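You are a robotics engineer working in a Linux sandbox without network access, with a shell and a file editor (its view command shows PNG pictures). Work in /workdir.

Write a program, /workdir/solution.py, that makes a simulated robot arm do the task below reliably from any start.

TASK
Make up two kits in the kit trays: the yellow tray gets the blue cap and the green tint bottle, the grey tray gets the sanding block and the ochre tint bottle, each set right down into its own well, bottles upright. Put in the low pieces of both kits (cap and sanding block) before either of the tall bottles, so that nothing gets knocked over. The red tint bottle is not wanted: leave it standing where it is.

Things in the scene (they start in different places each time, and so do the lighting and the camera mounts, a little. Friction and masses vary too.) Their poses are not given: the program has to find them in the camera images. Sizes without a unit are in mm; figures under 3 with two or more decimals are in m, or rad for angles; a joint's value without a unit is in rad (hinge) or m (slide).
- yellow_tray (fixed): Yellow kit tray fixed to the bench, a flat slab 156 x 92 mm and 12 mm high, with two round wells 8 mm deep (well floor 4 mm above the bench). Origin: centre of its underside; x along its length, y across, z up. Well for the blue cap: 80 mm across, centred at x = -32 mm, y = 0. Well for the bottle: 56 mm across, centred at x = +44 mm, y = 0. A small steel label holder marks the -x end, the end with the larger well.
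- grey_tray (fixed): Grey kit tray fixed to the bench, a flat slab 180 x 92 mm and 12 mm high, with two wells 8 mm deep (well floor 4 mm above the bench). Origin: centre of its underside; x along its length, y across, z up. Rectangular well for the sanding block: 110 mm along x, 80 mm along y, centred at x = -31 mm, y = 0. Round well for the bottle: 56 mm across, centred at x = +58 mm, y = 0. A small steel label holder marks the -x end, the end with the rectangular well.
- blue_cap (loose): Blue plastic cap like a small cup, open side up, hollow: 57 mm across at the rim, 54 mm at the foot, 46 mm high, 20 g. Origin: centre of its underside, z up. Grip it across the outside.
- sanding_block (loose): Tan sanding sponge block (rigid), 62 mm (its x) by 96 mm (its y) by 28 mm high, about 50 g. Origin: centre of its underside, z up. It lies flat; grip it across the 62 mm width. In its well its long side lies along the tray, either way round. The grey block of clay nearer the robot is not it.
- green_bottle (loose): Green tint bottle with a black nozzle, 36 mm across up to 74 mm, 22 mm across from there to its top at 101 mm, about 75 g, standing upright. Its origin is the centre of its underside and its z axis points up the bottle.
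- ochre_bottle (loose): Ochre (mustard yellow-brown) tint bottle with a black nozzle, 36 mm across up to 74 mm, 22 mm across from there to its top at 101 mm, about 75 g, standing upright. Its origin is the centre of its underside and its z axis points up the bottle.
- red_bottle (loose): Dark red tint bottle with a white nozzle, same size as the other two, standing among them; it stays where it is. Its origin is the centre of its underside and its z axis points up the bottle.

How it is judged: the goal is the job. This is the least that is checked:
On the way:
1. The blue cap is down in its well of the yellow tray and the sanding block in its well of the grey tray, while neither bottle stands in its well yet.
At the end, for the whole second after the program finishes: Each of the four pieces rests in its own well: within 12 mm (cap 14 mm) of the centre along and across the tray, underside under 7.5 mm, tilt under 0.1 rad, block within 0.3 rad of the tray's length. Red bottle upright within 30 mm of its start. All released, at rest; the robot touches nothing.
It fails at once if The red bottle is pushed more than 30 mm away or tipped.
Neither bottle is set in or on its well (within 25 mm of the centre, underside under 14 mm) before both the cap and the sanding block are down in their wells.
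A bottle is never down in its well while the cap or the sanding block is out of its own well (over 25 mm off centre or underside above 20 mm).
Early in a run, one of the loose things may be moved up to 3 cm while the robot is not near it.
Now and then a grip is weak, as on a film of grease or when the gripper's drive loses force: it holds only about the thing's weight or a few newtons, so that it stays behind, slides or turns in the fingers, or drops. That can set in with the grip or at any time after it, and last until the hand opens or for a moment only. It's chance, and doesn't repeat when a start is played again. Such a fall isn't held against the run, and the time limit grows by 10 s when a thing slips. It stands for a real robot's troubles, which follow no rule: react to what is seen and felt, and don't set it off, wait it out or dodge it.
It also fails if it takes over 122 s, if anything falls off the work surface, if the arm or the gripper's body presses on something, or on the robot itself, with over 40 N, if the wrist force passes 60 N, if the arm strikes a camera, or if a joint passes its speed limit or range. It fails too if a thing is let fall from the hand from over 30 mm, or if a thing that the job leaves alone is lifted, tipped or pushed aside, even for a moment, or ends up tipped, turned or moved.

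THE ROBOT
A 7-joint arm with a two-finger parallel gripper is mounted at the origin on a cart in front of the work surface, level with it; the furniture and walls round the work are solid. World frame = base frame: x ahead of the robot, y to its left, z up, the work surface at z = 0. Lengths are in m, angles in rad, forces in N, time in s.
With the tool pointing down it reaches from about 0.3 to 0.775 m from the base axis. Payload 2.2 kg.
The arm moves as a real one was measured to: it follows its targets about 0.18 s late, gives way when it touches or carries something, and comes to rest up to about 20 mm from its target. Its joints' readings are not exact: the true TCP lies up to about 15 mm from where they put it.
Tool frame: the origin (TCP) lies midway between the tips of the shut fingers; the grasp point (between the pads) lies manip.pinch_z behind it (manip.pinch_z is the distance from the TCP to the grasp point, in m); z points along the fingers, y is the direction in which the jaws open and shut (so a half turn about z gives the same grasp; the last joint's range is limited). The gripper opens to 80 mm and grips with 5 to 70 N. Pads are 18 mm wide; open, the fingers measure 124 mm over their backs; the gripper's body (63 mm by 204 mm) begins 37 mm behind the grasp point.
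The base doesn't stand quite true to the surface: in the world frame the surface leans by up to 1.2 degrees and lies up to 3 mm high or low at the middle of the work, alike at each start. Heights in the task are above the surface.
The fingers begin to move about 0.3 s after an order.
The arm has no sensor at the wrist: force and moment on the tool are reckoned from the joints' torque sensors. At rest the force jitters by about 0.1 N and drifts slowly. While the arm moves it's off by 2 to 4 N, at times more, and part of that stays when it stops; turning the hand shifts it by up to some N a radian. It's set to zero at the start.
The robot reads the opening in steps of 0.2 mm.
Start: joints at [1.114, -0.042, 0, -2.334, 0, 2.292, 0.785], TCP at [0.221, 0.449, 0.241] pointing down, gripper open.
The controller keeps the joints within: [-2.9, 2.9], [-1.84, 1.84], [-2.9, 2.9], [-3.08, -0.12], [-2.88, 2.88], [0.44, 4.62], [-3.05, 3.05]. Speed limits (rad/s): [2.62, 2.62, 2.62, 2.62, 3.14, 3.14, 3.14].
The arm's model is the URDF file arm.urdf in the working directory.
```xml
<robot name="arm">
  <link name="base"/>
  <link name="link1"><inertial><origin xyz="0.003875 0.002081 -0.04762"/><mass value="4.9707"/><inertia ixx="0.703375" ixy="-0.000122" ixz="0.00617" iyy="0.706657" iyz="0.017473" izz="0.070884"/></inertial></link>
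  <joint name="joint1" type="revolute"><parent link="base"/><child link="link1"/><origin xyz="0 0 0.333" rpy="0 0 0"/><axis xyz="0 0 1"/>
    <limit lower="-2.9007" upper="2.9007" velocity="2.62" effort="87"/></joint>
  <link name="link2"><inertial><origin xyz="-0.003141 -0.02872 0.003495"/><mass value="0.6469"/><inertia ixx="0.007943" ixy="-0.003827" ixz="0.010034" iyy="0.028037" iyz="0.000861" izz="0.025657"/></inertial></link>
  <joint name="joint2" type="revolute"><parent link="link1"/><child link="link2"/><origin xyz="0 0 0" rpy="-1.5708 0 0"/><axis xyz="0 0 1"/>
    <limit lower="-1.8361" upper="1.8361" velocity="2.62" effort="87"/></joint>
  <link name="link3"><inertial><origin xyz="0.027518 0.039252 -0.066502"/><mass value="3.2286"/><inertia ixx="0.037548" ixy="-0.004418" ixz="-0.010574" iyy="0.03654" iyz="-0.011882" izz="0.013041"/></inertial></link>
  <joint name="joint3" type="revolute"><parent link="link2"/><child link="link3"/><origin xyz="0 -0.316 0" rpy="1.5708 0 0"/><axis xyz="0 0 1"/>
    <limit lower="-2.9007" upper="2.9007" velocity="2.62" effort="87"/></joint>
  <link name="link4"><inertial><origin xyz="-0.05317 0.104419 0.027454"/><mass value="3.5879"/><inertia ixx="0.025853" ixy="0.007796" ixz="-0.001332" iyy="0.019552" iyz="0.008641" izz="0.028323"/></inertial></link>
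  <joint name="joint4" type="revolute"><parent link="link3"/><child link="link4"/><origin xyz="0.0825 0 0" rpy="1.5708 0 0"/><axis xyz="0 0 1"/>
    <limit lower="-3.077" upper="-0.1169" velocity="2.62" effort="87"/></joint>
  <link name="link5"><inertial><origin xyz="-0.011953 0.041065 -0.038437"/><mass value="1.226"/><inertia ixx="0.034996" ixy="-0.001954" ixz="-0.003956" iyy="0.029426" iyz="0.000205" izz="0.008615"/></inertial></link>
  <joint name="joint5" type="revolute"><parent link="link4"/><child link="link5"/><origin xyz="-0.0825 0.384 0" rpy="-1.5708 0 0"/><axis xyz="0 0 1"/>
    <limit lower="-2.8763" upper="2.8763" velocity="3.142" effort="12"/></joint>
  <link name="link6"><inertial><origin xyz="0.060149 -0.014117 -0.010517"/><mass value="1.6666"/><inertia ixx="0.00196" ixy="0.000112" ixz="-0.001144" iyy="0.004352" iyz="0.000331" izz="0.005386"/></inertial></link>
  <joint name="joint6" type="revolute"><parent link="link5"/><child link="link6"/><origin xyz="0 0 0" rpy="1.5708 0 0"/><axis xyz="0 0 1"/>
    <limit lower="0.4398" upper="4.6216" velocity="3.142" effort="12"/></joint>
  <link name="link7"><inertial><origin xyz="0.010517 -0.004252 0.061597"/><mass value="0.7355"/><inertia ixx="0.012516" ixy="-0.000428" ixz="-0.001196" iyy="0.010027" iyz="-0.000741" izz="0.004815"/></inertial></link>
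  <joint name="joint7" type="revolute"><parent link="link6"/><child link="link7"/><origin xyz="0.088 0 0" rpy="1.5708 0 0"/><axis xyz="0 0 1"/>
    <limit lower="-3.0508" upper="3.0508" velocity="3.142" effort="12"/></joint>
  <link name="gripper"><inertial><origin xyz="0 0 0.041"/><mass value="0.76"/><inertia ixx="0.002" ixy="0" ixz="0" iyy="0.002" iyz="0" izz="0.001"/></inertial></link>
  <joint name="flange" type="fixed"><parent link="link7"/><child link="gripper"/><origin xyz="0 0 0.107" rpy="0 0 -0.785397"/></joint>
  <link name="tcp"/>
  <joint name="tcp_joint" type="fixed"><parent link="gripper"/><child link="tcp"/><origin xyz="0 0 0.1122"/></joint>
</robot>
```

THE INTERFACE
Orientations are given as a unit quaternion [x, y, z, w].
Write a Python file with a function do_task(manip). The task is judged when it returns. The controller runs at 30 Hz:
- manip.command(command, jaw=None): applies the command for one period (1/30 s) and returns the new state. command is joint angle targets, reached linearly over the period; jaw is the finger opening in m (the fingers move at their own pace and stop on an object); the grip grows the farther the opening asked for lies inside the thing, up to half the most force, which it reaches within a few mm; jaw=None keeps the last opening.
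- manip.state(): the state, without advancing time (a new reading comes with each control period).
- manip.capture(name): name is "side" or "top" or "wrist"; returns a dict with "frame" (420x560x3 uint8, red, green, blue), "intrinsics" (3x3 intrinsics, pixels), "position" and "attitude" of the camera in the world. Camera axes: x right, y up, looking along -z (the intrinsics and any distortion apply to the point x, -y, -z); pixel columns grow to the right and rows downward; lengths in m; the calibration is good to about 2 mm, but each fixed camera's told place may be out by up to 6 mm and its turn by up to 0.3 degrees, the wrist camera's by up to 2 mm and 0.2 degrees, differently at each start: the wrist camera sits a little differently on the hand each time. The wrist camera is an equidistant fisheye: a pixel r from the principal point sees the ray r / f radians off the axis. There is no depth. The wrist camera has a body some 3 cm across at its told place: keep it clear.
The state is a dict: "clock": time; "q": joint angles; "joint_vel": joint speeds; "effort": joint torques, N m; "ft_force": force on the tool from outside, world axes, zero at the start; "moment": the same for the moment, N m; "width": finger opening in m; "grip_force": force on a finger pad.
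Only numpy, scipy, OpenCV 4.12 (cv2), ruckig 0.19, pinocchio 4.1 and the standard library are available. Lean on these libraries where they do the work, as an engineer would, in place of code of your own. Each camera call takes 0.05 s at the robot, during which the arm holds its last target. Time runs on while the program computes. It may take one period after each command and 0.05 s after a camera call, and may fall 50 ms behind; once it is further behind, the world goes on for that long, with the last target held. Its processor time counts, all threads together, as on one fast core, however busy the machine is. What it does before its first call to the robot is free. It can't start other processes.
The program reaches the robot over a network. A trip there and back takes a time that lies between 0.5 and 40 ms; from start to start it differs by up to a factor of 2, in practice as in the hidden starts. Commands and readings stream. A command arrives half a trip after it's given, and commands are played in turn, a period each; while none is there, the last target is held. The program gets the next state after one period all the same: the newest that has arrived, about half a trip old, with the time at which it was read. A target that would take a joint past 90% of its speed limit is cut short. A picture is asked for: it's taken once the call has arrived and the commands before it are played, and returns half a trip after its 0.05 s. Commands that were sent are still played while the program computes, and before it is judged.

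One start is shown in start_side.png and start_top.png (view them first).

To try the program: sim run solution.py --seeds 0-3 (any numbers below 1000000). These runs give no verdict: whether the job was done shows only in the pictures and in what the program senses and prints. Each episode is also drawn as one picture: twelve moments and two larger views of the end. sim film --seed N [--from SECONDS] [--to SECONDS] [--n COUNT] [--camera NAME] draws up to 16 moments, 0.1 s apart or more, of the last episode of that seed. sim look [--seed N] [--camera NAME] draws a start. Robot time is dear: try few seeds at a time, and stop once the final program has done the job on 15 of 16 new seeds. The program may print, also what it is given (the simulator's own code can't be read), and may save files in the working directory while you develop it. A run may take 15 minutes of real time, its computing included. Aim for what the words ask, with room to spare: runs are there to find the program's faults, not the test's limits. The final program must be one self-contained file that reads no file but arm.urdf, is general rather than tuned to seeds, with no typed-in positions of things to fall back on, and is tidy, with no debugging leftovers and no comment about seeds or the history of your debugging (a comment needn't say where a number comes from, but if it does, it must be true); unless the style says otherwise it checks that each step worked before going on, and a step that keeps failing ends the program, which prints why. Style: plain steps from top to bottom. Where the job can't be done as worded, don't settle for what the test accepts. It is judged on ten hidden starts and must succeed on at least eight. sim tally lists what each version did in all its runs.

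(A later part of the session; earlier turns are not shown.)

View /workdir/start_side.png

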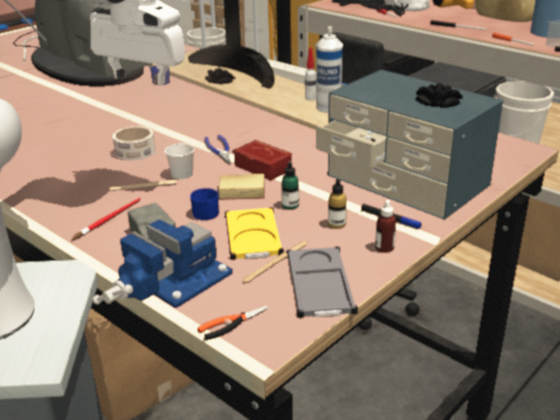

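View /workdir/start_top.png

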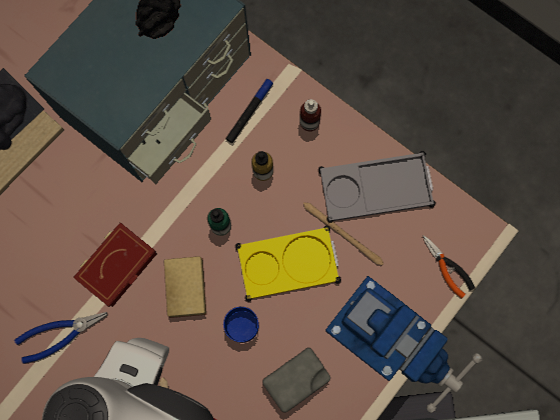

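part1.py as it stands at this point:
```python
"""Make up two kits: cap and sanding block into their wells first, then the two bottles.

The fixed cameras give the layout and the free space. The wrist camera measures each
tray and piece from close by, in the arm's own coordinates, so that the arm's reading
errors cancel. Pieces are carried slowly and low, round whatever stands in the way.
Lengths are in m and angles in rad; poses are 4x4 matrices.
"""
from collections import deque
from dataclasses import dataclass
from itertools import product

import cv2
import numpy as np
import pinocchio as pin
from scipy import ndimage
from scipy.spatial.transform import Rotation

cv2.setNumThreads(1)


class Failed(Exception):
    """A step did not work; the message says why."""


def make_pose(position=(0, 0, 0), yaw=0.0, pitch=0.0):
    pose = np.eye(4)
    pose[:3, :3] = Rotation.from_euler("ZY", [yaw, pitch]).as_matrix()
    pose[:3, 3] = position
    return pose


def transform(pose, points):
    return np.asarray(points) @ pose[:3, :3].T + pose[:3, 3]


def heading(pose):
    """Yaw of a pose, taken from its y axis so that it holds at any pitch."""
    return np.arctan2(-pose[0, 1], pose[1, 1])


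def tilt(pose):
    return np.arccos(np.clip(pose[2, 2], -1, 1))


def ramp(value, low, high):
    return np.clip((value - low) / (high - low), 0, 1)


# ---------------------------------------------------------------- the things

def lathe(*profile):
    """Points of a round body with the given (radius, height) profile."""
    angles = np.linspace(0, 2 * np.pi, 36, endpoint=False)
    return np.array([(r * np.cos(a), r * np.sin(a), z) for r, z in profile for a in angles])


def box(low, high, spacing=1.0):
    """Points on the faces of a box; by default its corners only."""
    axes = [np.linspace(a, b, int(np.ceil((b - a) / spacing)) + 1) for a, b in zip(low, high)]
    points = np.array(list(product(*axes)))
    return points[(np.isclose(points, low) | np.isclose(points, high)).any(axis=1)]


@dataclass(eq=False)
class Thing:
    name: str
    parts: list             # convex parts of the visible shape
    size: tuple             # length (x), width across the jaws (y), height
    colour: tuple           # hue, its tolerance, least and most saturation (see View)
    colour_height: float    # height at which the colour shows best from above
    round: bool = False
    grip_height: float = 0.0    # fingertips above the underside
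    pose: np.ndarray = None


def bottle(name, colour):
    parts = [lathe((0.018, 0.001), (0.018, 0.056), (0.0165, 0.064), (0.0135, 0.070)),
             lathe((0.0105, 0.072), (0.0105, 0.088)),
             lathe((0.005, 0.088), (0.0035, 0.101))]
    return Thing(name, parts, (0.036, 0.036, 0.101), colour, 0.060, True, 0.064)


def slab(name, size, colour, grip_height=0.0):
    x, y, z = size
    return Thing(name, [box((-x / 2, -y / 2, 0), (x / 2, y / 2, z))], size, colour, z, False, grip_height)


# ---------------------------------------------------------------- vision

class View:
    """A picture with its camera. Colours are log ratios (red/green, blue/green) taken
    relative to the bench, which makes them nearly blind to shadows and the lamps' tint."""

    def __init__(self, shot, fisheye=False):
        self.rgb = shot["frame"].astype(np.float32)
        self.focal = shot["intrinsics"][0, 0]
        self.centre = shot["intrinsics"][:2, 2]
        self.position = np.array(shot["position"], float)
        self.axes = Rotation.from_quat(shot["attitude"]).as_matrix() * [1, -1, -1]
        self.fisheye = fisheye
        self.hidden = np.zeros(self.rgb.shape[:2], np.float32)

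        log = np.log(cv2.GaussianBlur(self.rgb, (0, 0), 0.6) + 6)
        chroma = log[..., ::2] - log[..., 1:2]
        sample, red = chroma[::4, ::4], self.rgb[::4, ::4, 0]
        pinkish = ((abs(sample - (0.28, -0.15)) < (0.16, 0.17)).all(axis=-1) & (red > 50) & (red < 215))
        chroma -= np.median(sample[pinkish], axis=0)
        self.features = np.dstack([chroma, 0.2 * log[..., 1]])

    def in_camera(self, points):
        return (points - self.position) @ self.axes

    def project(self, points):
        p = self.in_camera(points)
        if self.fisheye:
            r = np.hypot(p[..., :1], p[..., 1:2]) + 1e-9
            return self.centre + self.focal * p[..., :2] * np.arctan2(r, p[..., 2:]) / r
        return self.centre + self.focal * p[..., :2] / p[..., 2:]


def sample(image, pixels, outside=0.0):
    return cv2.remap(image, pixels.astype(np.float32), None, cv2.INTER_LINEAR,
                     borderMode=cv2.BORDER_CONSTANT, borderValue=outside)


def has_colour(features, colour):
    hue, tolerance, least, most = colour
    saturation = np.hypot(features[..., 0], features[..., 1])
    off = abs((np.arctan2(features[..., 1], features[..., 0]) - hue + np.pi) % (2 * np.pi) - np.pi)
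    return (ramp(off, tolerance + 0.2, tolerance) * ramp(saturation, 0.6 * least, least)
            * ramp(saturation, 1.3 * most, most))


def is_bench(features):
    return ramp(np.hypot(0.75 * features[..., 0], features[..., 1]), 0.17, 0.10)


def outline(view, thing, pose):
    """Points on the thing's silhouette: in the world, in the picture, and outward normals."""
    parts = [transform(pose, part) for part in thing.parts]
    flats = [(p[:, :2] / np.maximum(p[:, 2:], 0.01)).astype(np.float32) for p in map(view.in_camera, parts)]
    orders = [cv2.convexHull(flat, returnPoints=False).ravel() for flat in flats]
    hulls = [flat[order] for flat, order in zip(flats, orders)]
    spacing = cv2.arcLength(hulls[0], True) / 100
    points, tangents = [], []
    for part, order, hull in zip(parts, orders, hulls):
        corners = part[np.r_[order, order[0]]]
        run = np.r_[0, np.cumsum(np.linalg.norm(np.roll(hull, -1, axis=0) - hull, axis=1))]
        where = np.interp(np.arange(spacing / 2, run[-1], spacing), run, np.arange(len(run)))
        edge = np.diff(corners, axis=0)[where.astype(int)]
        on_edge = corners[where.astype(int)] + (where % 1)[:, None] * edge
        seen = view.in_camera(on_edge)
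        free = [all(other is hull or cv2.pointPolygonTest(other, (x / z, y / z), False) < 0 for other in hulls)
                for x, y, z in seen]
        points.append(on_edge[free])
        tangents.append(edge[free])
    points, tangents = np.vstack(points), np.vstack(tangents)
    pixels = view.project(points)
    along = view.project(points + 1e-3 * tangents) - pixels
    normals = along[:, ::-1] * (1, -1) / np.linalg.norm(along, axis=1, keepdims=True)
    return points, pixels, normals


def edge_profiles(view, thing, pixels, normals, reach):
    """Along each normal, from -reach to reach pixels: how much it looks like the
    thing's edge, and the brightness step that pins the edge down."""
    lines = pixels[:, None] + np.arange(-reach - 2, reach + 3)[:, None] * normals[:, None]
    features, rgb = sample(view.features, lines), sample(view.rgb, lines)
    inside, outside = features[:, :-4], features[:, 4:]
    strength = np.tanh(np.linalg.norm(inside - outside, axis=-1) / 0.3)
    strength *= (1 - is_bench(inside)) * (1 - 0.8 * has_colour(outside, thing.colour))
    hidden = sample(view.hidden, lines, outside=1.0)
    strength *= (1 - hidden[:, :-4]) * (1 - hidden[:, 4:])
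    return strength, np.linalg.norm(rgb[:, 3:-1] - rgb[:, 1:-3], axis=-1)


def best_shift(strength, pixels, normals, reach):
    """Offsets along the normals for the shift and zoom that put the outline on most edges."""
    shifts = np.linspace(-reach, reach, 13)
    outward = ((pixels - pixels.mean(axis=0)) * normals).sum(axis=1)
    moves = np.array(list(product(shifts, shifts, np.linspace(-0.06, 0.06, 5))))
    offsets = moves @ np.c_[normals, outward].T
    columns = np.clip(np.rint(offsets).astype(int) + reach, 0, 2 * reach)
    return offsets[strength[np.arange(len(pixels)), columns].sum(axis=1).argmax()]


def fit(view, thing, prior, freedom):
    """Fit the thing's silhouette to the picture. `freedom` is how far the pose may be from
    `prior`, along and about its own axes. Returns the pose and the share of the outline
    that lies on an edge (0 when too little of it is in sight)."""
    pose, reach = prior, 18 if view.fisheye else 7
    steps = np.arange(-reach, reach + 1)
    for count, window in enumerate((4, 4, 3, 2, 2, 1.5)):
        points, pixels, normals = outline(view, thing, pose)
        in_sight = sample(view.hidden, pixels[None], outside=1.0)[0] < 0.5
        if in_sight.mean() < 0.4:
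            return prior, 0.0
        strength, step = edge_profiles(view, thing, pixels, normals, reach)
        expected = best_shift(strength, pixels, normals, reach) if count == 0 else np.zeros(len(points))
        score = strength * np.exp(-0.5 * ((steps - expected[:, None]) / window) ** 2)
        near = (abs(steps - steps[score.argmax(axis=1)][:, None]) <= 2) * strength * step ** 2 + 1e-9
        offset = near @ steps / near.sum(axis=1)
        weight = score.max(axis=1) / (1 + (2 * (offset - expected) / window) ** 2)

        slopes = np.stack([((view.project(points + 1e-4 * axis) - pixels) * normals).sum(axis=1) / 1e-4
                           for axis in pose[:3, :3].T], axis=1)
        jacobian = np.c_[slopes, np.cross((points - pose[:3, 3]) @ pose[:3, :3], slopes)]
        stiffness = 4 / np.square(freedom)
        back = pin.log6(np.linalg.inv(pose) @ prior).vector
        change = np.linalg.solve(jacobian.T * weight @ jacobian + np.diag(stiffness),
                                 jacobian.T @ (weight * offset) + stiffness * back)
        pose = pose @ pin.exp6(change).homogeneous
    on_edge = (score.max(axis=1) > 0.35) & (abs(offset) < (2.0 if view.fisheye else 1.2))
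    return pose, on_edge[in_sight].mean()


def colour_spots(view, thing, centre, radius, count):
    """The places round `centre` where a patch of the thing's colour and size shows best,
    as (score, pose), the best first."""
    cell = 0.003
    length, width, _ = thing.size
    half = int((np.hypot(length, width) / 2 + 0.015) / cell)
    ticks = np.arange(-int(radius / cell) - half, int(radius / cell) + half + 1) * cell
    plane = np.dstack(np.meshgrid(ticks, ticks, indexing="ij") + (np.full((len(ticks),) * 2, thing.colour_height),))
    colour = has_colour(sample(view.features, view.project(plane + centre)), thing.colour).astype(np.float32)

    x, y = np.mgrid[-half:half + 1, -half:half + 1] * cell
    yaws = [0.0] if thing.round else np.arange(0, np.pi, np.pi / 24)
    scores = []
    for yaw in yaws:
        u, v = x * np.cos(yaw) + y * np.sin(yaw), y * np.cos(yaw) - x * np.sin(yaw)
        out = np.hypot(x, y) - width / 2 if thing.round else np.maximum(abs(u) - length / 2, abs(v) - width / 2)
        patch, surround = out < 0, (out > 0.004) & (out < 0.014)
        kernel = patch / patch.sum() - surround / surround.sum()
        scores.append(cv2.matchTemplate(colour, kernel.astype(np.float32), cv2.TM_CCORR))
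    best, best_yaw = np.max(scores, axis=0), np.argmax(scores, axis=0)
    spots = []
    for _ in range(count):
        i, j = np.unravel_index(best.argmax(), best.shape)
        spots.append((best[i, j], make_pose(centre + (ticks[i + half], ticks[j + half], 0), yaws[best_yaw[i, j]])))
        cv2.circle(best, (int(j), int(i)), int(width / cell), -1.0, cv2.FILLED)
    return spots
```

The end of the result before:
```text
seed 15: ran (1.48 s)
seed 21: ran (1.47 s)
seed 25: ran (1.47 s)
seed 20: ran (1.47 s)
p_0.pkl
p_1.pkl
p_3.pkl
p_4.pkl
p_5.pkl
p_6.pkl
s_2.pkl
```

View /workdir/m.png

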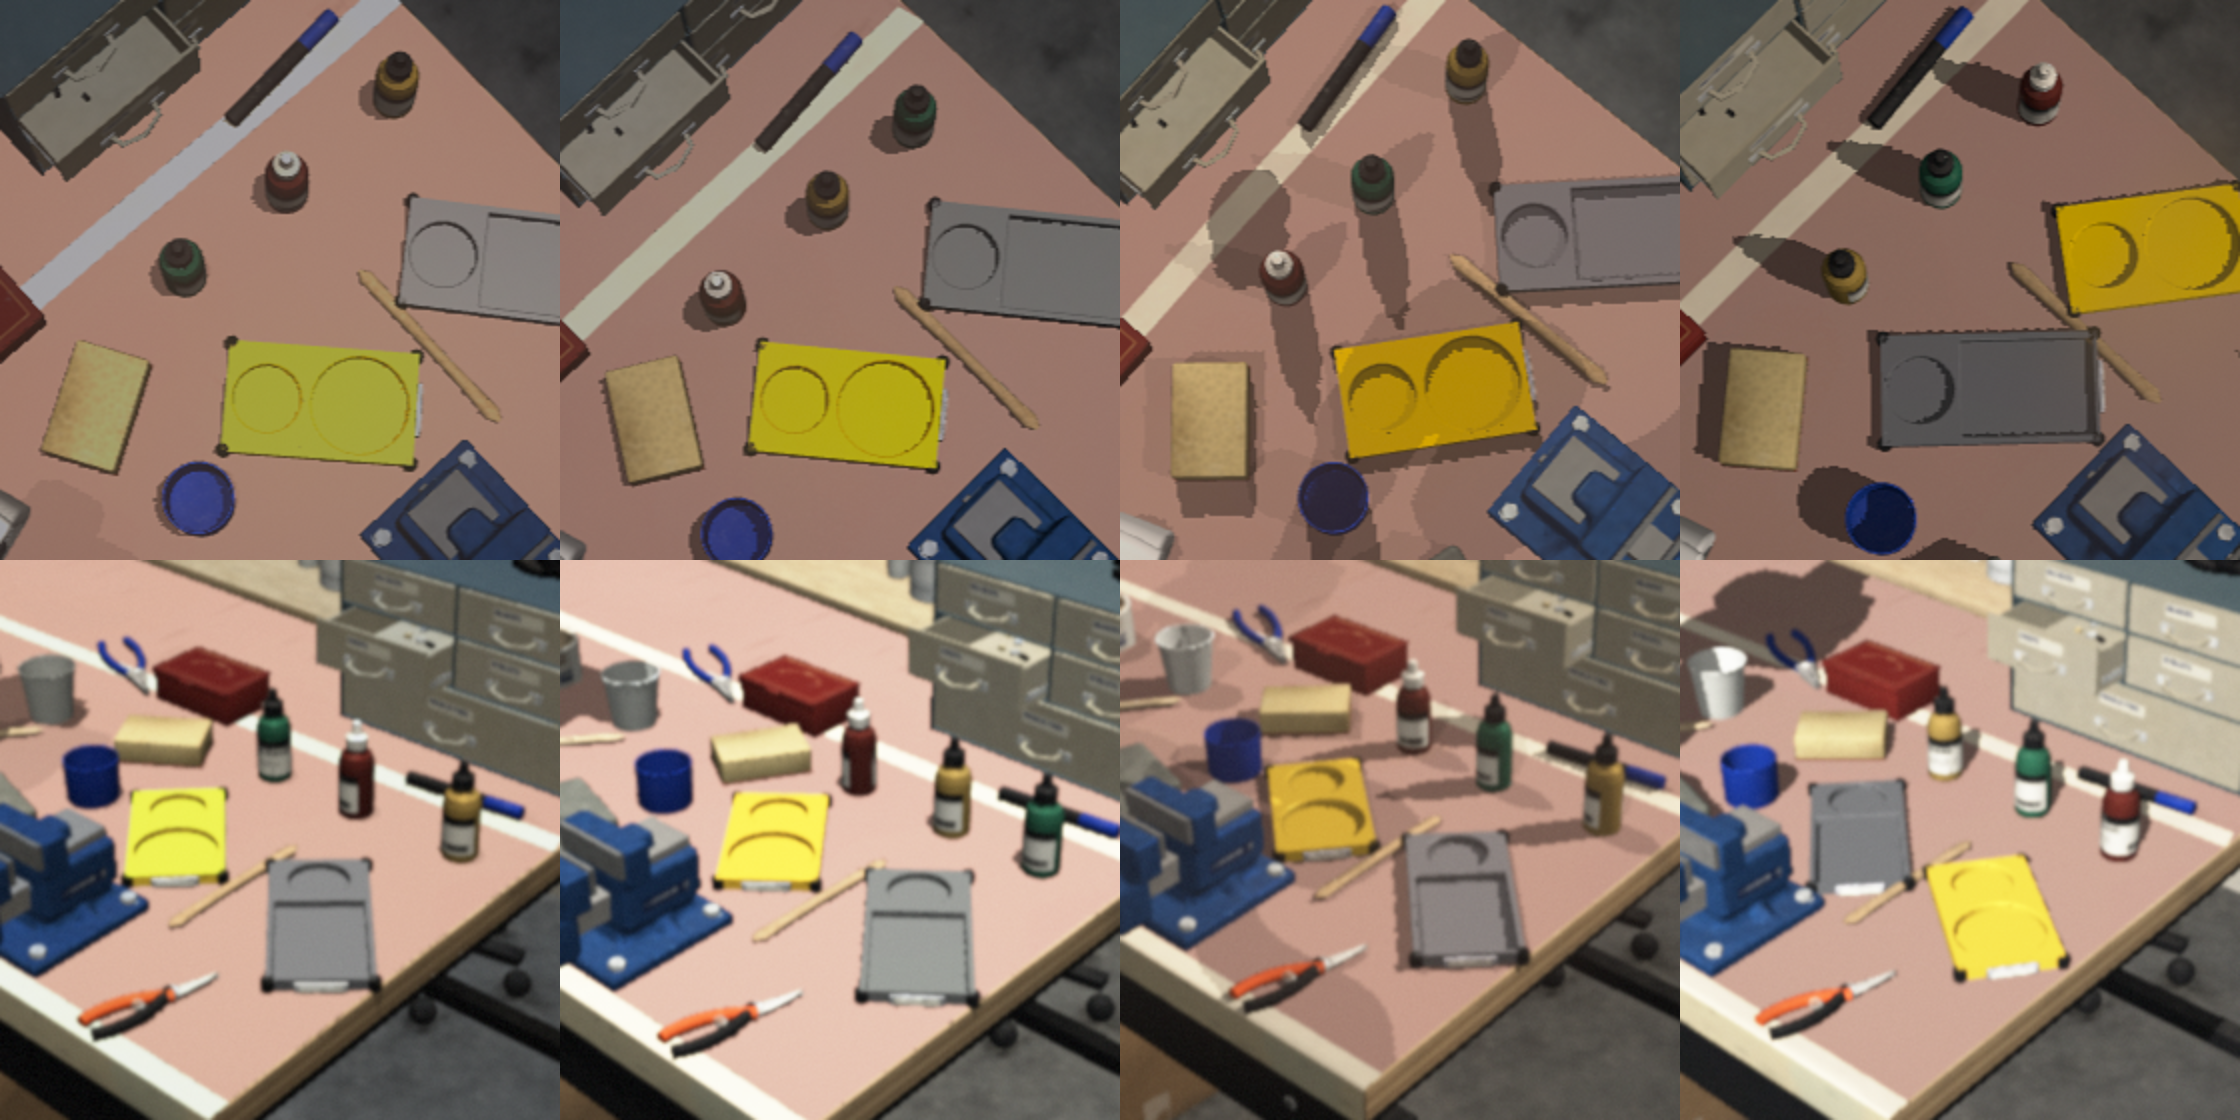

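```bash
cd /workdir; cat > t6.py <<'E'
from part1 import *
import pickle,time
np.set_printoptions(precision=1,suppress=True)
o=pickle.load(open('d/s_2.pkl','rb'))
T=[slab('yellow',(.156,.092,.012),(-1.65,.4,.7,9)),slab('grey',(.18,.092,.012),(2.7,.35,.18,.5)),slab('block',(.096,.062,.028),(-1.95,.35,.2,.6)),
Thing('cap',[lathe((.027,0),(.0285,.046))],(.057,.057,.046),(2.0,.4,.45,9),.035,True),bottle('green',(-3.0,.5,.3,9)),bottle('ochre',(-1.65,.3,.25,9)),bottle('red',(0,.5,.2,9))]
v=View(o['top'])
for t in T:
    r=[(s,*fit(v,t,p,(.05,.05,.001,.001,.001,.5))) for s,p in colour_spots(v,t,np.array([.5,.2,0]),.33,3)];t.pose=max(r,key=lambda x:x[0]*x[2])[1];print(t.name,t.pose[:3,3]*1000,np.degrees(heading(t.pose)))
out=[]
for k,c in enumerate(o['caps']+[o['side']]):
    v=View(c,k<8);f=cv2.resize(c['frame'][...,::-1],None,fx=2,fy=2,interpolation=cv2.INTER_CUBIC)
    for t in T:
        t0=time.time();P,q=fit(v,t,t.pose,(.05,.05,.01 if k<8 else .001,.005,.005,.5))
        if q>0:
            print(k,t.name,'%.2f'%q,(P-t.pose)[:3,3]*1000,np.degrees(heading(P)).round(1),'%.3f'%(time.time()-t0))
            for u in outline(v,t,P)[1]: cv2.circle(f,(int(u[0]*2+1),int(u[1]*2+1)),1,(0,255,0),-1)
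    out.append(f)
cv2.imwrite('m.png',np.vstack([np.hstack([out[i] for i in r]) for r in ((1,3),(5,6))]))
E
python3 t6.py
```

View /workdir/m.png

```text
yellow [424.8 209.   -0.1] 85.18754702458239
grey [548.7  62.1  -0. ] 83.81422442893202
block [329.3 311.7  -0.1] -2.279693003888497
cap [408.6 393.5  -0.1] 2.4783305319387487
green [678.2 152.4  -0. ] -0.034345392446929746
ochre [598.1 241.2  -0. ] -0.5856059473909366
red [511.  319.8  -0. ] -2.189781699722267
0 yellow 0.24 [ 1.  -0.8 -2.9] 84.6 0.009
0 block 0.45 [ 4.1 -1.6 -7.1] -2.6 0.009
0 cap 1.00 [18.6  1.   1.2] -4.2 0.008
0 red 0.15 [-6.5  4.   8.6] 6.2 0.013
1 yellow 0.34 [-11.7   3.8  -1.4] 85.8 0.011
1 block 0.98 [16.   1.8 -5.5] -1.5 0.007
1 cap 0.11 [-2.9  6.8  1.1] 3.8 0.008
2 yellow 0.29 [-1.6 -0.5 -0.7] 85.8 0.009
2 grey 0.16 [ 3.4 -2.3 -2.4] 84.1 0.009
2 block 0.96 [15.7 -2.2 -9.3] -1.4 0.009
3 grey 0.06 [ 9.9 -7.8  3.2] 85.8 0.012
4 yellow 1.00 [17.2 -5.4 -7.1] 85.8 0.011
4 grey 0.77 [19.5 -9.5  3.7] 84.6 0.009
4 green 0.07 [-7.3  1.  -0.2] 1.2 0.013
4 ochre 0.44 [17.3 -5.3  3. ] 4.5 0.013
4 red 0.61 [ 16.8   6.6 -10.4] -0.9 0.014
5 grey 0.82 [19.6 -9.8  0.2] 84.4 0.007
5 green 0.09 [-3.7  1.1  0.1] -1.1 0.011
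5 ochre 0.06 [-11.9  -1.4  -2.4] -2.3 0.011
6 grey 0.24 [ 0.6 -5.   1.4] 83.4 0.008
6 green 0.23 [-1.1  3.1 12. ] -0.8 0.012
6 ochre 0.09 [-4.8  0.3 -0.2] -2.7 0.012
6 red 0.09 [8.9 7.8 1.4] 0.6 0.011
7 yellow 0.35 [ 2.6 -2.1 -3.2] 85.9 0.009
7 block 0.58 [ 5.4 -4.2 -6.6] -0.9 0.008
7 cap 1.00 [ 8.1 15.2 -4.5] 6.0 0.008
7 ochre 0.26 [3.1 3.8 7.7] -2.9 0.011
7 red 0.10 [-6.8 -2.1 -0.1] -1.3 0.012
8 yellow 0.93 [ 3.7 -9.  -0.1] 85.6 0.007
8 grey 0.89 [ 4.8 -8.7 -0.1] 84.2 0.006
8 block 0.91 [  2.4 -11.7  -0.1] 1.5 0.005
8 cap 1.00 [ 2.9 -5.3 -0. ] 5.5 0.006
8 green 0.45 [ 5.6 -4.3  0. ] 7.7 0.009
8 ochre 0.57 [ 3.9 -6.3 -0. ] -1.8 0.011
8 red 0.29 [  2.5 -13.   -0. ] -1.2 0.010
```

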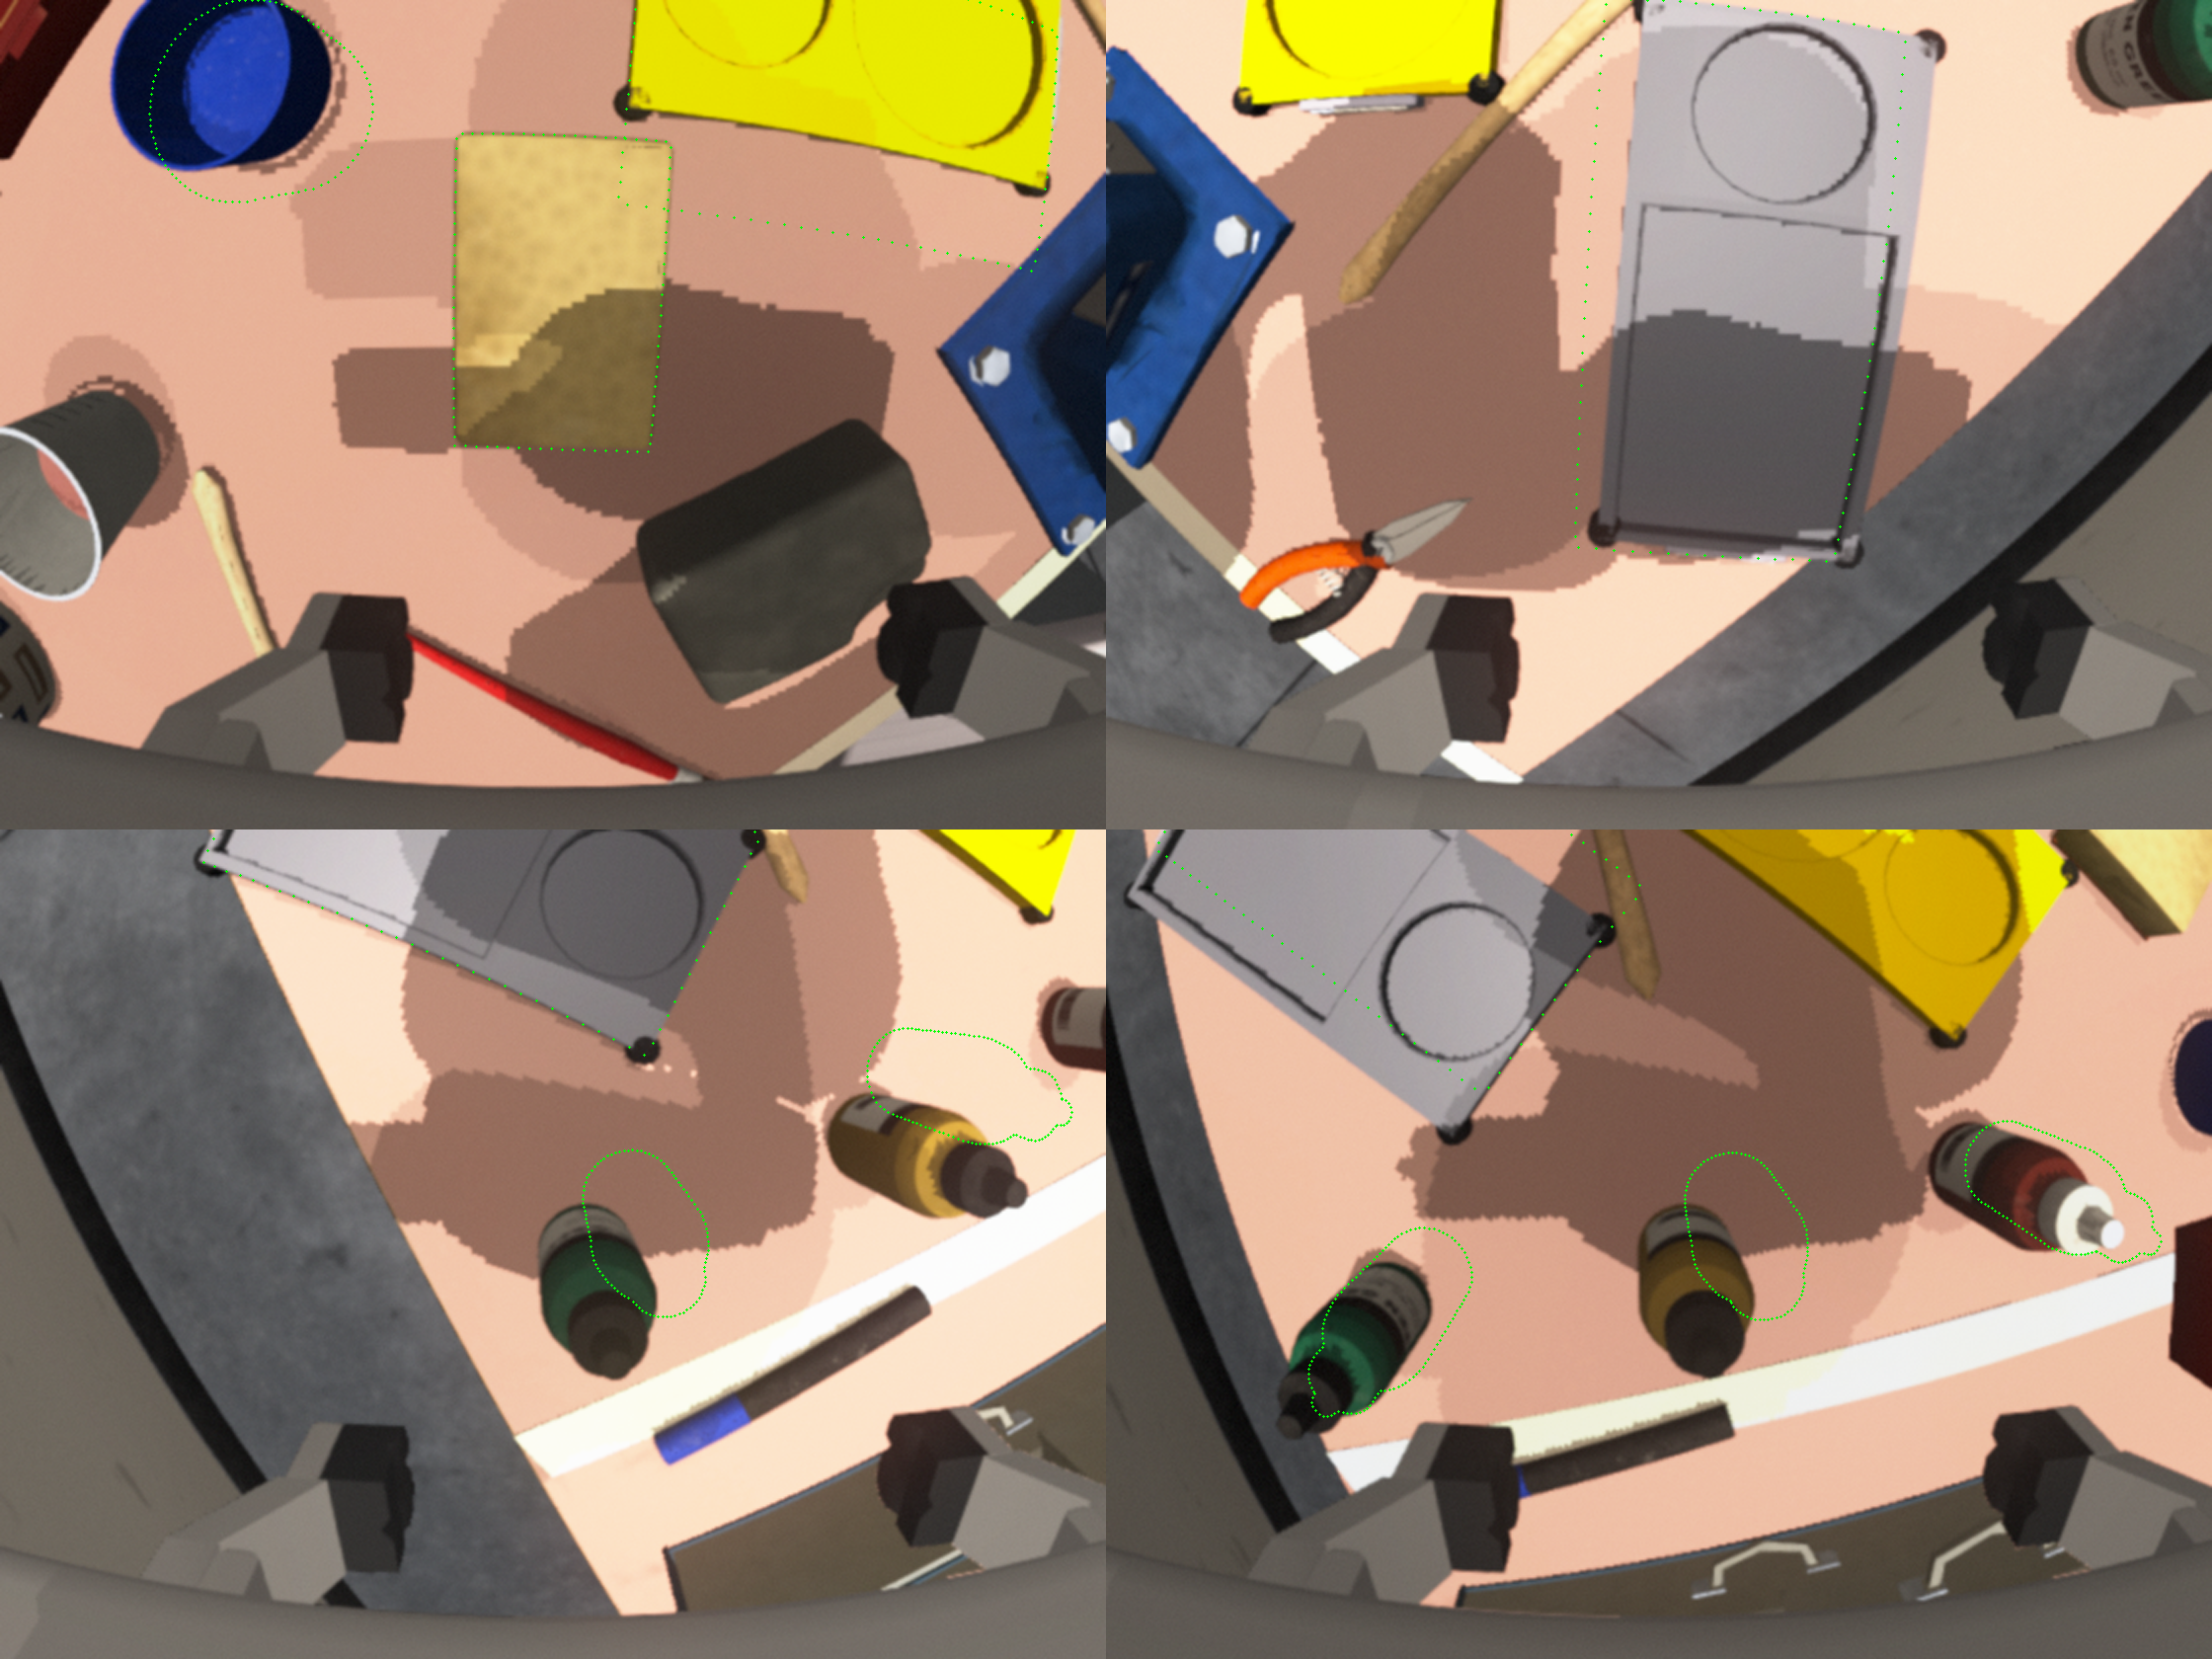

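```bash
cd /workdir; python3 - <<'E'
s=open('part1.py').read()
s=s.replace("""thing.colour).astype(np.float32)

    x, y""","""thing.colour).astype(np.float32)
    too_wide = cv2.getStructuringElement(cv2.MORPH_ELLIPSE, (int(1.5 * width / cell) | 1,) * 2)
    bigger_things = cv2.morphologyEx(cv2.medianBlur(colour, 5), cv2.MORPH_OPEN, too_wide)
    colour = np.maximum(colour - cv2.dilate(bigger_things, np.ones((7, 7))), 0)

    x, y""")
s=s.replace("(1 - is_bench(inside)) *","(1 - 0.8 * is_bench(inside)) *")
open('part1.py','w').write(s)
s=open('t6.py').read()
s=s.replace("P,q=fit(v,t,t.pose,","p0=colour_spots(v,t,t.pose[:3,3],.045,1)[0][1];P,q=fit(v,t,p0,").replace("if q>0:","if q>0.4:")
open('t6.py','w').write(s)
E
python3 t6.py
```

View /workdir/m.png

```text
yellow [424.8 209.   -0.1] 85.18687811718429
grey [548.7  62.1  -0. ] 83.81749253331363
block [329.5 311.7  -0.1] -2.2388011036653404
cap [408.6 393.4  -0.1] 2.538431373628507
green [678.  152.3  -0. ] 1.7644870439055074
ochre [598.  241.1  -0. ] -1.02410829910439
red [510.7 319.7  -0. ] -1.6452329895819946
0 yellow 0.59 [22.8 19.8 -0. ] 86.0 0.029
0 block 0.98 [16.1 -2.9 -8.9] -2.1 0.025
0 cap 1.00 [19.3  1.2  2.5] -0.7 0.012
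0 red 0.59 [21.4 -3.3 -1.7] -0.5 0.015
1 yellow 1.00 [19.8  1.5 -1.1] 85.6 0.031
1 block 0.98 [15.8  1.8 -5.5] -1.5 0.024
1 cap 0.99 [ 7.9 20.7  1.1] -1.5 0.011
2 yellow 0.99 [19.1 -2.   0. ] 85.9 0.031
2 grey 0.60 [20.2 -1.1  6.5] 84.4 0.031
3 yellow 0.70 [ -9.  -61.8   3.5] 134.9 0.028
3 grey 0.53 [19.4 -7.9  2.1] 84.7 0.031
4 yellow 1.00 [17.2 -5.4 -7.2] 85.8 0.028
4 grey 0.81 [19.8 -9.   3. ] 84.6 0.029
4 block 0.58 [ 44.9 -18.1   2.5] -1.5 0.023
4 green 0.50 [24.  -3.4  1.1] -4.2 0.013
4 ochre 0.53 [21.6 -1.  -5. ] 0.3 0.012
4 red 0.60 [16.5 -0.7 -6.8] 1.7 0.013
5 grey 0.82 [19.6 -9.3 -2.8] 84.4 0.030
5 green 0.72 [20.9 -6.2 -0.2] -0.8 0.015
5 ochre 0.64 [17.5 -8.2  0.7] -0.8 0.014
6 grey 0.82 [21.2 -7.2  3.2] 84.4 0.029
6 green 0.81 [24.8 -5.6  2.2] 7.1 0.014
6 ochre 0.66 [20.1 -3.6  0.2] -2.6 0.014
6 red 0.63 [15.7  0.8 -7. ] -5.8 0.014
7 yellow 0.98 [19.9 -3.5 -1.7] 85.8 0.029
7 grey 0.62 [22.5  6.8  5.9] 84.2 0.030
7 block 0.92 [16.3 -4.1 -7.5] -1.2 0.022
7 cap 1.00 [ 8.1 15.2 -4.5] 5.8 0.011
7 ochre 0.95 [24.8 -2.4 -0.8] -5.3 0.013
7 red 0.84 [21.   1.6 -7.8] 1.7 0.013
8 yellow 0.95 [ 3.7 -9.1 -0. ] 85.6 0.027
8 grey 0.89 [ 4.8 -9.1 -0.1] 84.1 0.028
8 cap 1.00 [ 2.9 -5.3 -0. ] -3.7 0.008
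8 green 0.45 [ 5.5 -4.7  0. ] -5.5 0.010
8 ochre 0.58 [ 3.9 -6.6 -0. ] -2.8 0.011
```

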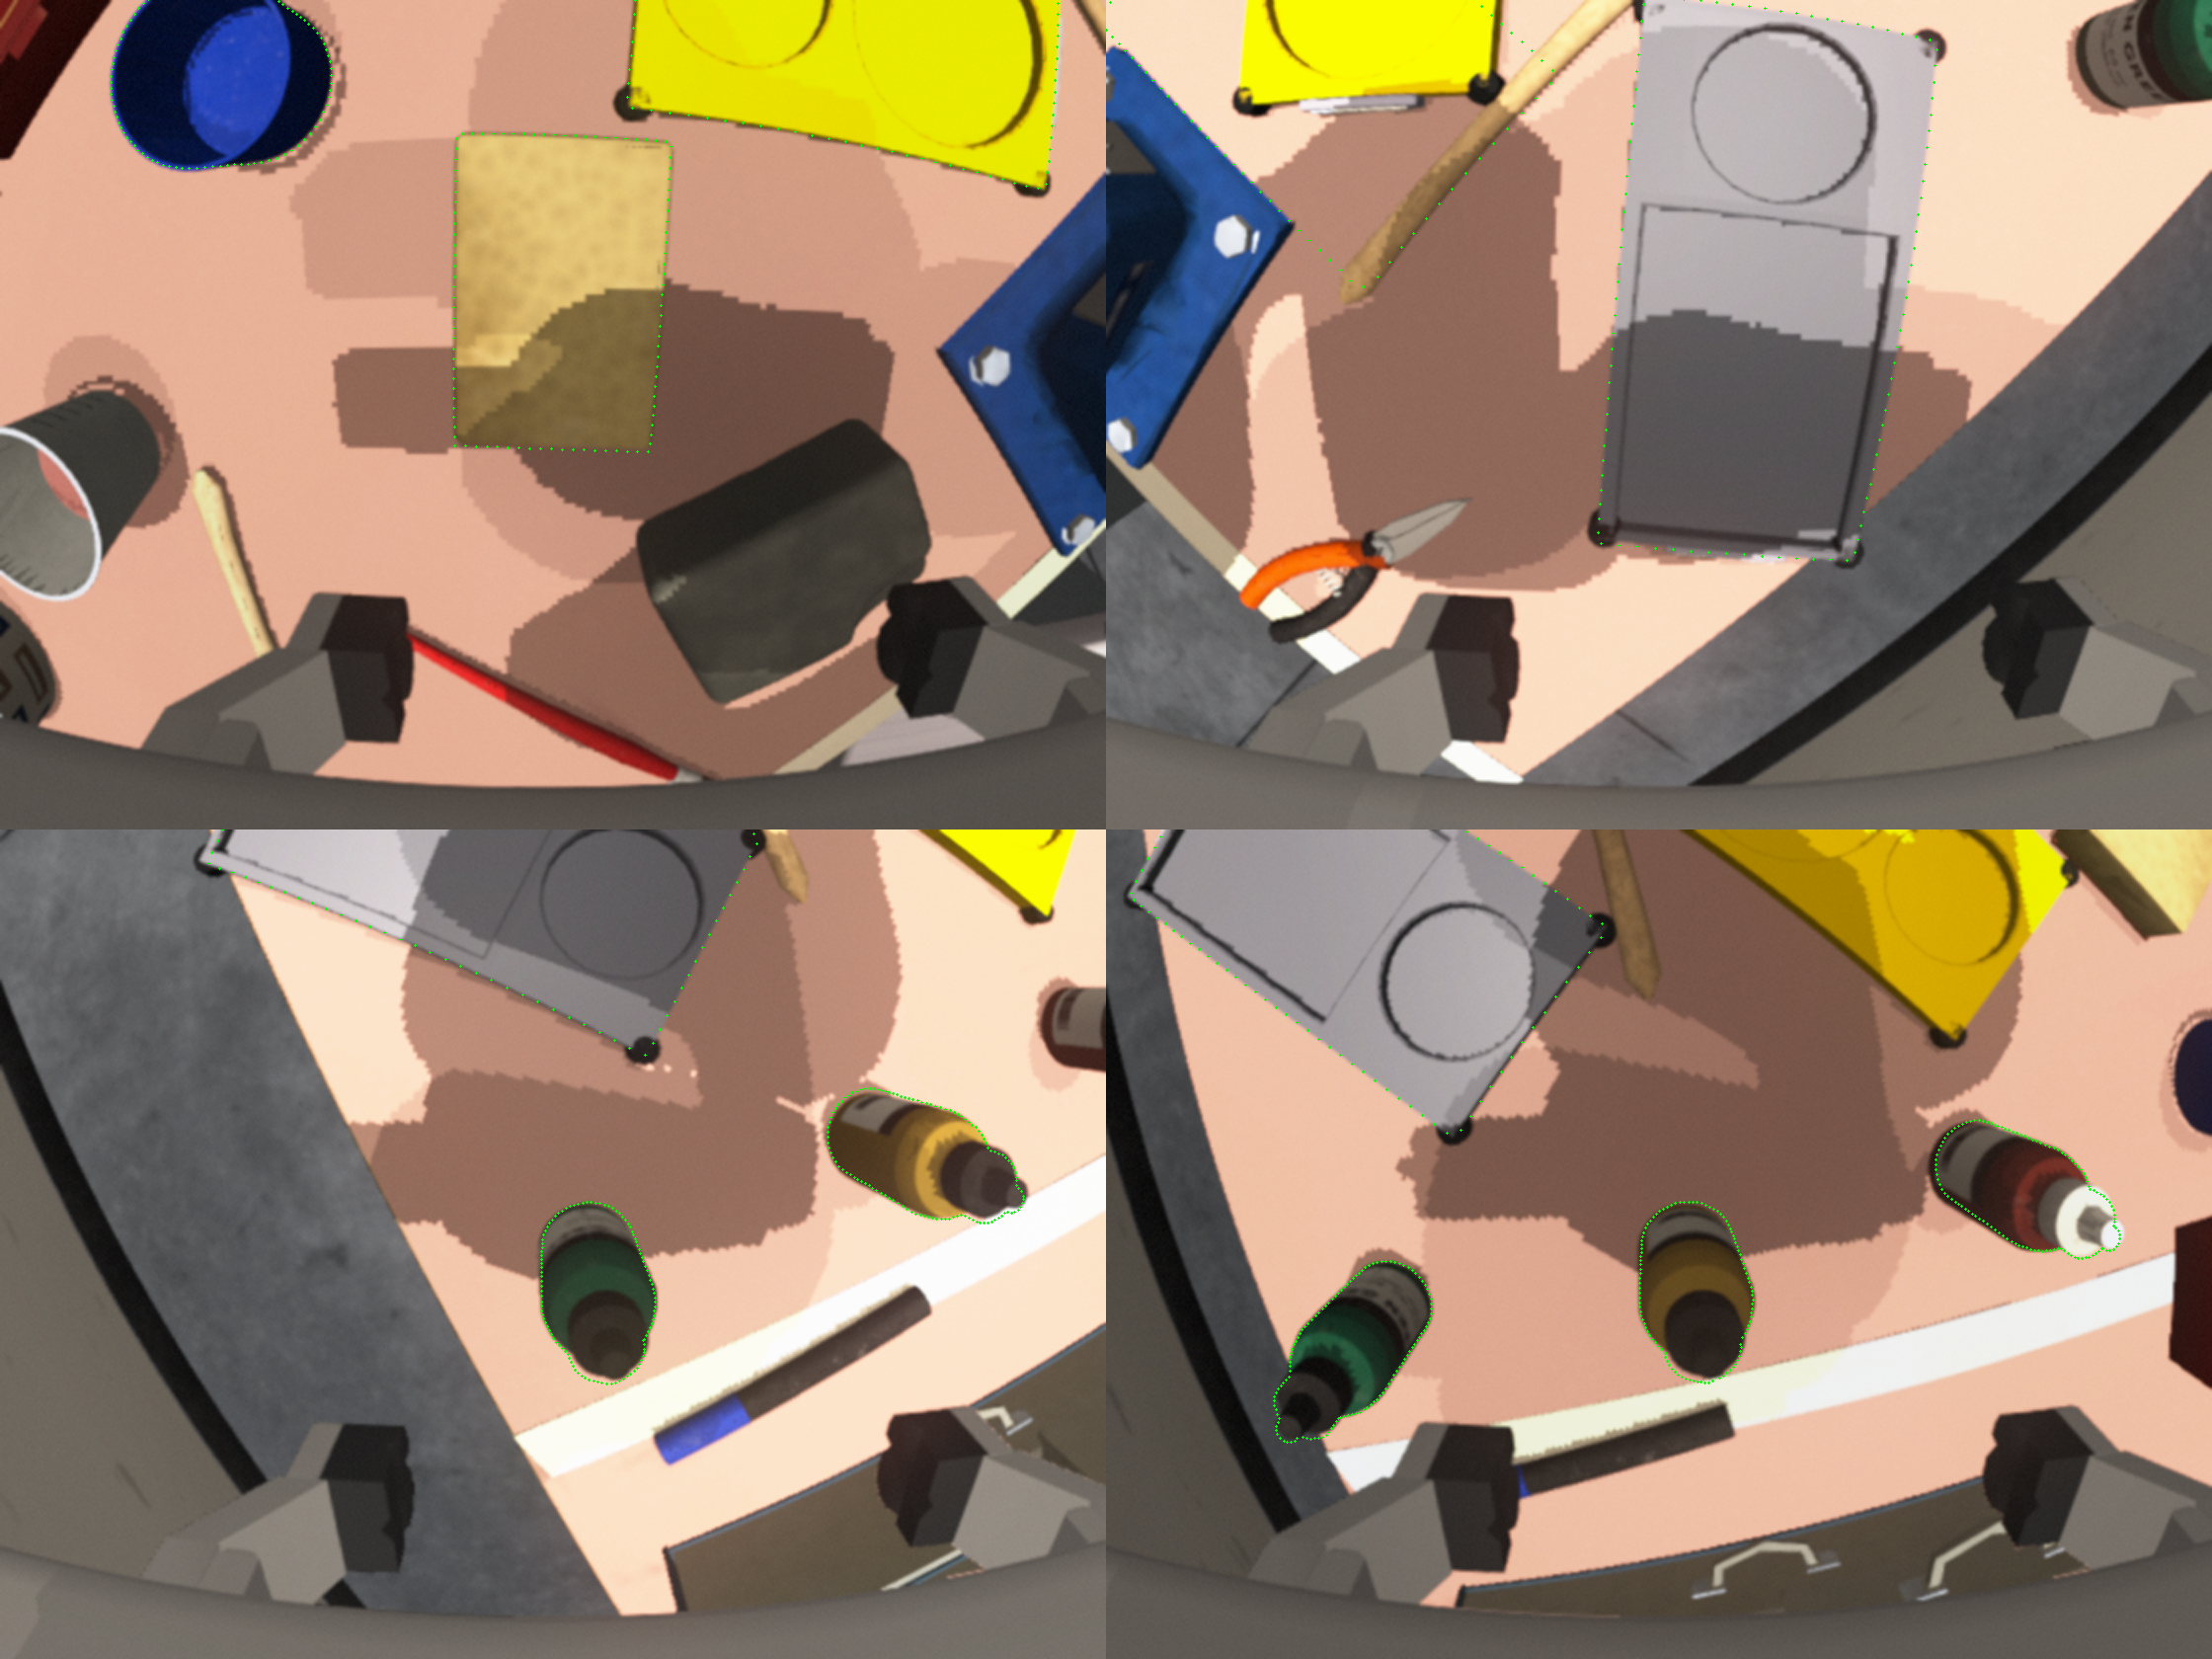

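```bash
cd /workdir; cat > t7.py <<'E'
from part1 import *
import pickle
from scipy.optimize import minimize
np.set_printoptions(precision=1,suppress=True)
o=pickle.load(open('d/s_2.pkl','rb'));V=[View(c,True) for c in o['caps']]
def resid(v,t,P):
    pts,px,n=outline(v,t,P);lines=px[:,None]+np.arange(-4,4.01,.5)[:,None]*n[:,None];rgb=sample(v.rgb,lines);g=np.linalg.norm(rgb[:,2:]-rgb[:,:-2],axis=-1)**3
    off=g@np.arange(-3.5,3.51,.5)/g.sum(1);return np.mean(np.minimum(abs(off),2))
B={'g':(bottle('green',(-3.0,.5,.3,9)),(.7,.146,0)),'o':(bottle('ochre',(-1.65,.3,.25,9)),(.62,.238,0)),'r':(bottle('red',(0,.5,.2,9)),(.53,.32,0))}
cases=[(5,'g'),(5,'o'),(6,'g'),(6,'o'),(6,'r'),(7,'o'),(7,'r')]
P0=[fit(V[k],B[b][0],colour_spots(V[k],B[b][0],np.array(B[b][1]),.04,1)[0][1],(.05,.05,.01,.005,.005,.5))[0] for k,b in cases]
def parts(x):
    x=x/1000;return [lathe((x[0],0),(.018,.003),(.018,x[1]),(x[2],x[3]),(x[4],x[5])),lathe((x[6],.070),(x[6],x[7])),lathe((x[8],x[7]),(x[9],.101))]
def f(x,pr=0):
    r=[]
    for (k,b),P in zip(cases,P0):
        t=B[b][0];t.parts=parts(x);Q,q=fit(V[k],t,P,(.05,.05,.05,.005,.005,.5));r.append(resid(V[k],t,Q))
        if pr: print(k,b,q.round(2),Q[:3,3]*1000,r[-1].round(2))
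    return np.mean(r)
x=np.array([17,56,16.5,63,13.5,69,10,86,5,3.5]);print(f(x,1))
r=minimize(f,x,method='Powell',bounds=[(v-d,v+d) for v,d in zip(x,[1.5,6,1.5,4,2,4,2,5,1.5,1.2])],options=dict(maxiter=3,xtol=.1));print(r.x,f(r.x,1))
t=slab('block',(.096,.062,.028),(-1.95,.35,.2,.6))
for c in (0,1,2,3,4):
  for d in (0,1):
    c_=c/1000;e=d/1000;t.parts=[np.vstack([box((-.048+e,-.031+e+c_,c_),(.048-e,.031-e-c_,.028-c_)),box((-.048+e+c_,-.031+e,c_),(.048-e-c_,.031-e,.028-c_)),box((-.048+e+c_,-.031+e+c_,0),(.048-e-c_,.031-e-c_,.028))])]
    for k in (0,1,7):
        Q,q=fit(V[k],t,make_pose((.345,.311,-.004),-.03),(.05,.05,.05,.005,.005,.5));print(c,d,k,q.round(2),Q[:3,3]*1000,resid(V[k],t,Q).round(2),end=' | ')
    print()
E
time python3 t7.py
```

```text
5 g 0.72 [698.1 145.6   2.4] 0.81
5 o 0.68 [615.7 232.2   2.3] 0.97
6 g 0.87 [700.9 147.2   4.9] 0.62
6 o 0.63 [617.3 236.9   2.7] 0.85
6 r 0.59 [526.9 319.1  -4.5] 1.0
7 o 0.93 [620.2 239.2   3.6] 0.59
7 r 0.84 [531.  320.5  -3.6] 0.87
0.8159367989711094
5 g 0.78 [698.5 145.8   1. ] 0.75
5 o 0.69 [615.8 232.1   1.9] 0.91
6 g 0.9 [701.1 147.1   4.1] 0.54
6 o 0.66 [617.6 237.2   1.6] 0.75
6 r 0.6 [526.9 319.   -4.7] 0.95
7 o 0.98 [620.2 239.2   2.9] 0.54
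7 r 0.87 [531.2 320.8  -4.9] 0.8
[16.5 58.1 15.6 65.9 15.2 66.4 10.1 85.8  5.3  2.4] 0.7468490014463933
0 0 0 0.99 [345.5 308.7  -9.2] 0.58 | 0 0 1 0.98 [345.3 313.5  -5.6] 0.52 | 0 0 7 1.0 [345.5 307.8  -8.7] nan | 
0 1 0 1.0 [348.3 310.9  -4.3] 0.67 | 0 1 1 0.9 [346.  313.6   0.4] 0.63 | 0 1 7 0.92 [349.  306.2  -0.3] nan | 
1 0 0 1.0 [346.7 309.6  -6.8] 0.59 | 1 0 1 0.99 [345.3 313.5  -4.6] 0.53 | 1 0 7 1.0 [346.1 307.8  -7.7] nan | 
1 1 0 1.0 [349.5 311.9  -1.9] 0.69 | 1 1 1 0.93 [346.  313.6   1.3] 0.66 | 1 1 7 0.9 [349.6 306.2   0.8] nan | 
2 0 0 1.0 [348.  310.7  -4.2] 0.61 | 2 0 1 1.0 [345.4 313.5  -3.6] 0.53 | 2 0 7 1.0 [346.9 307.6  -6.2] nan | 
2 1 0 1.0 [350.9 312.9   0.8] 0.72 | 2 1 1 0.94 [346.  313.6   2.3] 0.65 | 2 1 7 1.0 [350.2 306.3   1.3] nan | 
3 0 0 1.0 [349.2 311.6  -1.6] 0.63 | 3 0 1 1.0 [345.3 313.5  -2.5] 0.54 | 3 0 7 0.98 [347.8 307.4  -4.4] nan | 
3 1 0 1.0 [352.1 313.8   3.3] 0.76 | 3 1 1 0.9 [346.  313.6   3.6] 0.63 | 3 1 7 1.0 [351.  306.1   2.8] nan | 
4 0 0 1.0 [350.6 312.7   1.1] 0.66 | 4 0 1 0.97 [345.3 313.5  -1.4] 0.55 | 4 0 7 0.98 [348.6 307.1  -2.4] nan | 
4 1 0 1.0 [353.5 314.8   6. ] 0.81 | 4 1 1 0.88 [346.  313.6   4.8] 0.65 | 4 1 7 0.98 [351.9 305.8   4.9] nan | 
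/workdir/t7.py:8: RuntimeWarning: invalid value encountered in divide
  off=g@np.arange(-3.5,3.51,.5)/g.sum(1);return np.mean(np.minimum(abs(off),2))

real	0m25.411s
user	0m25.656s
sys	0m0.133s
```

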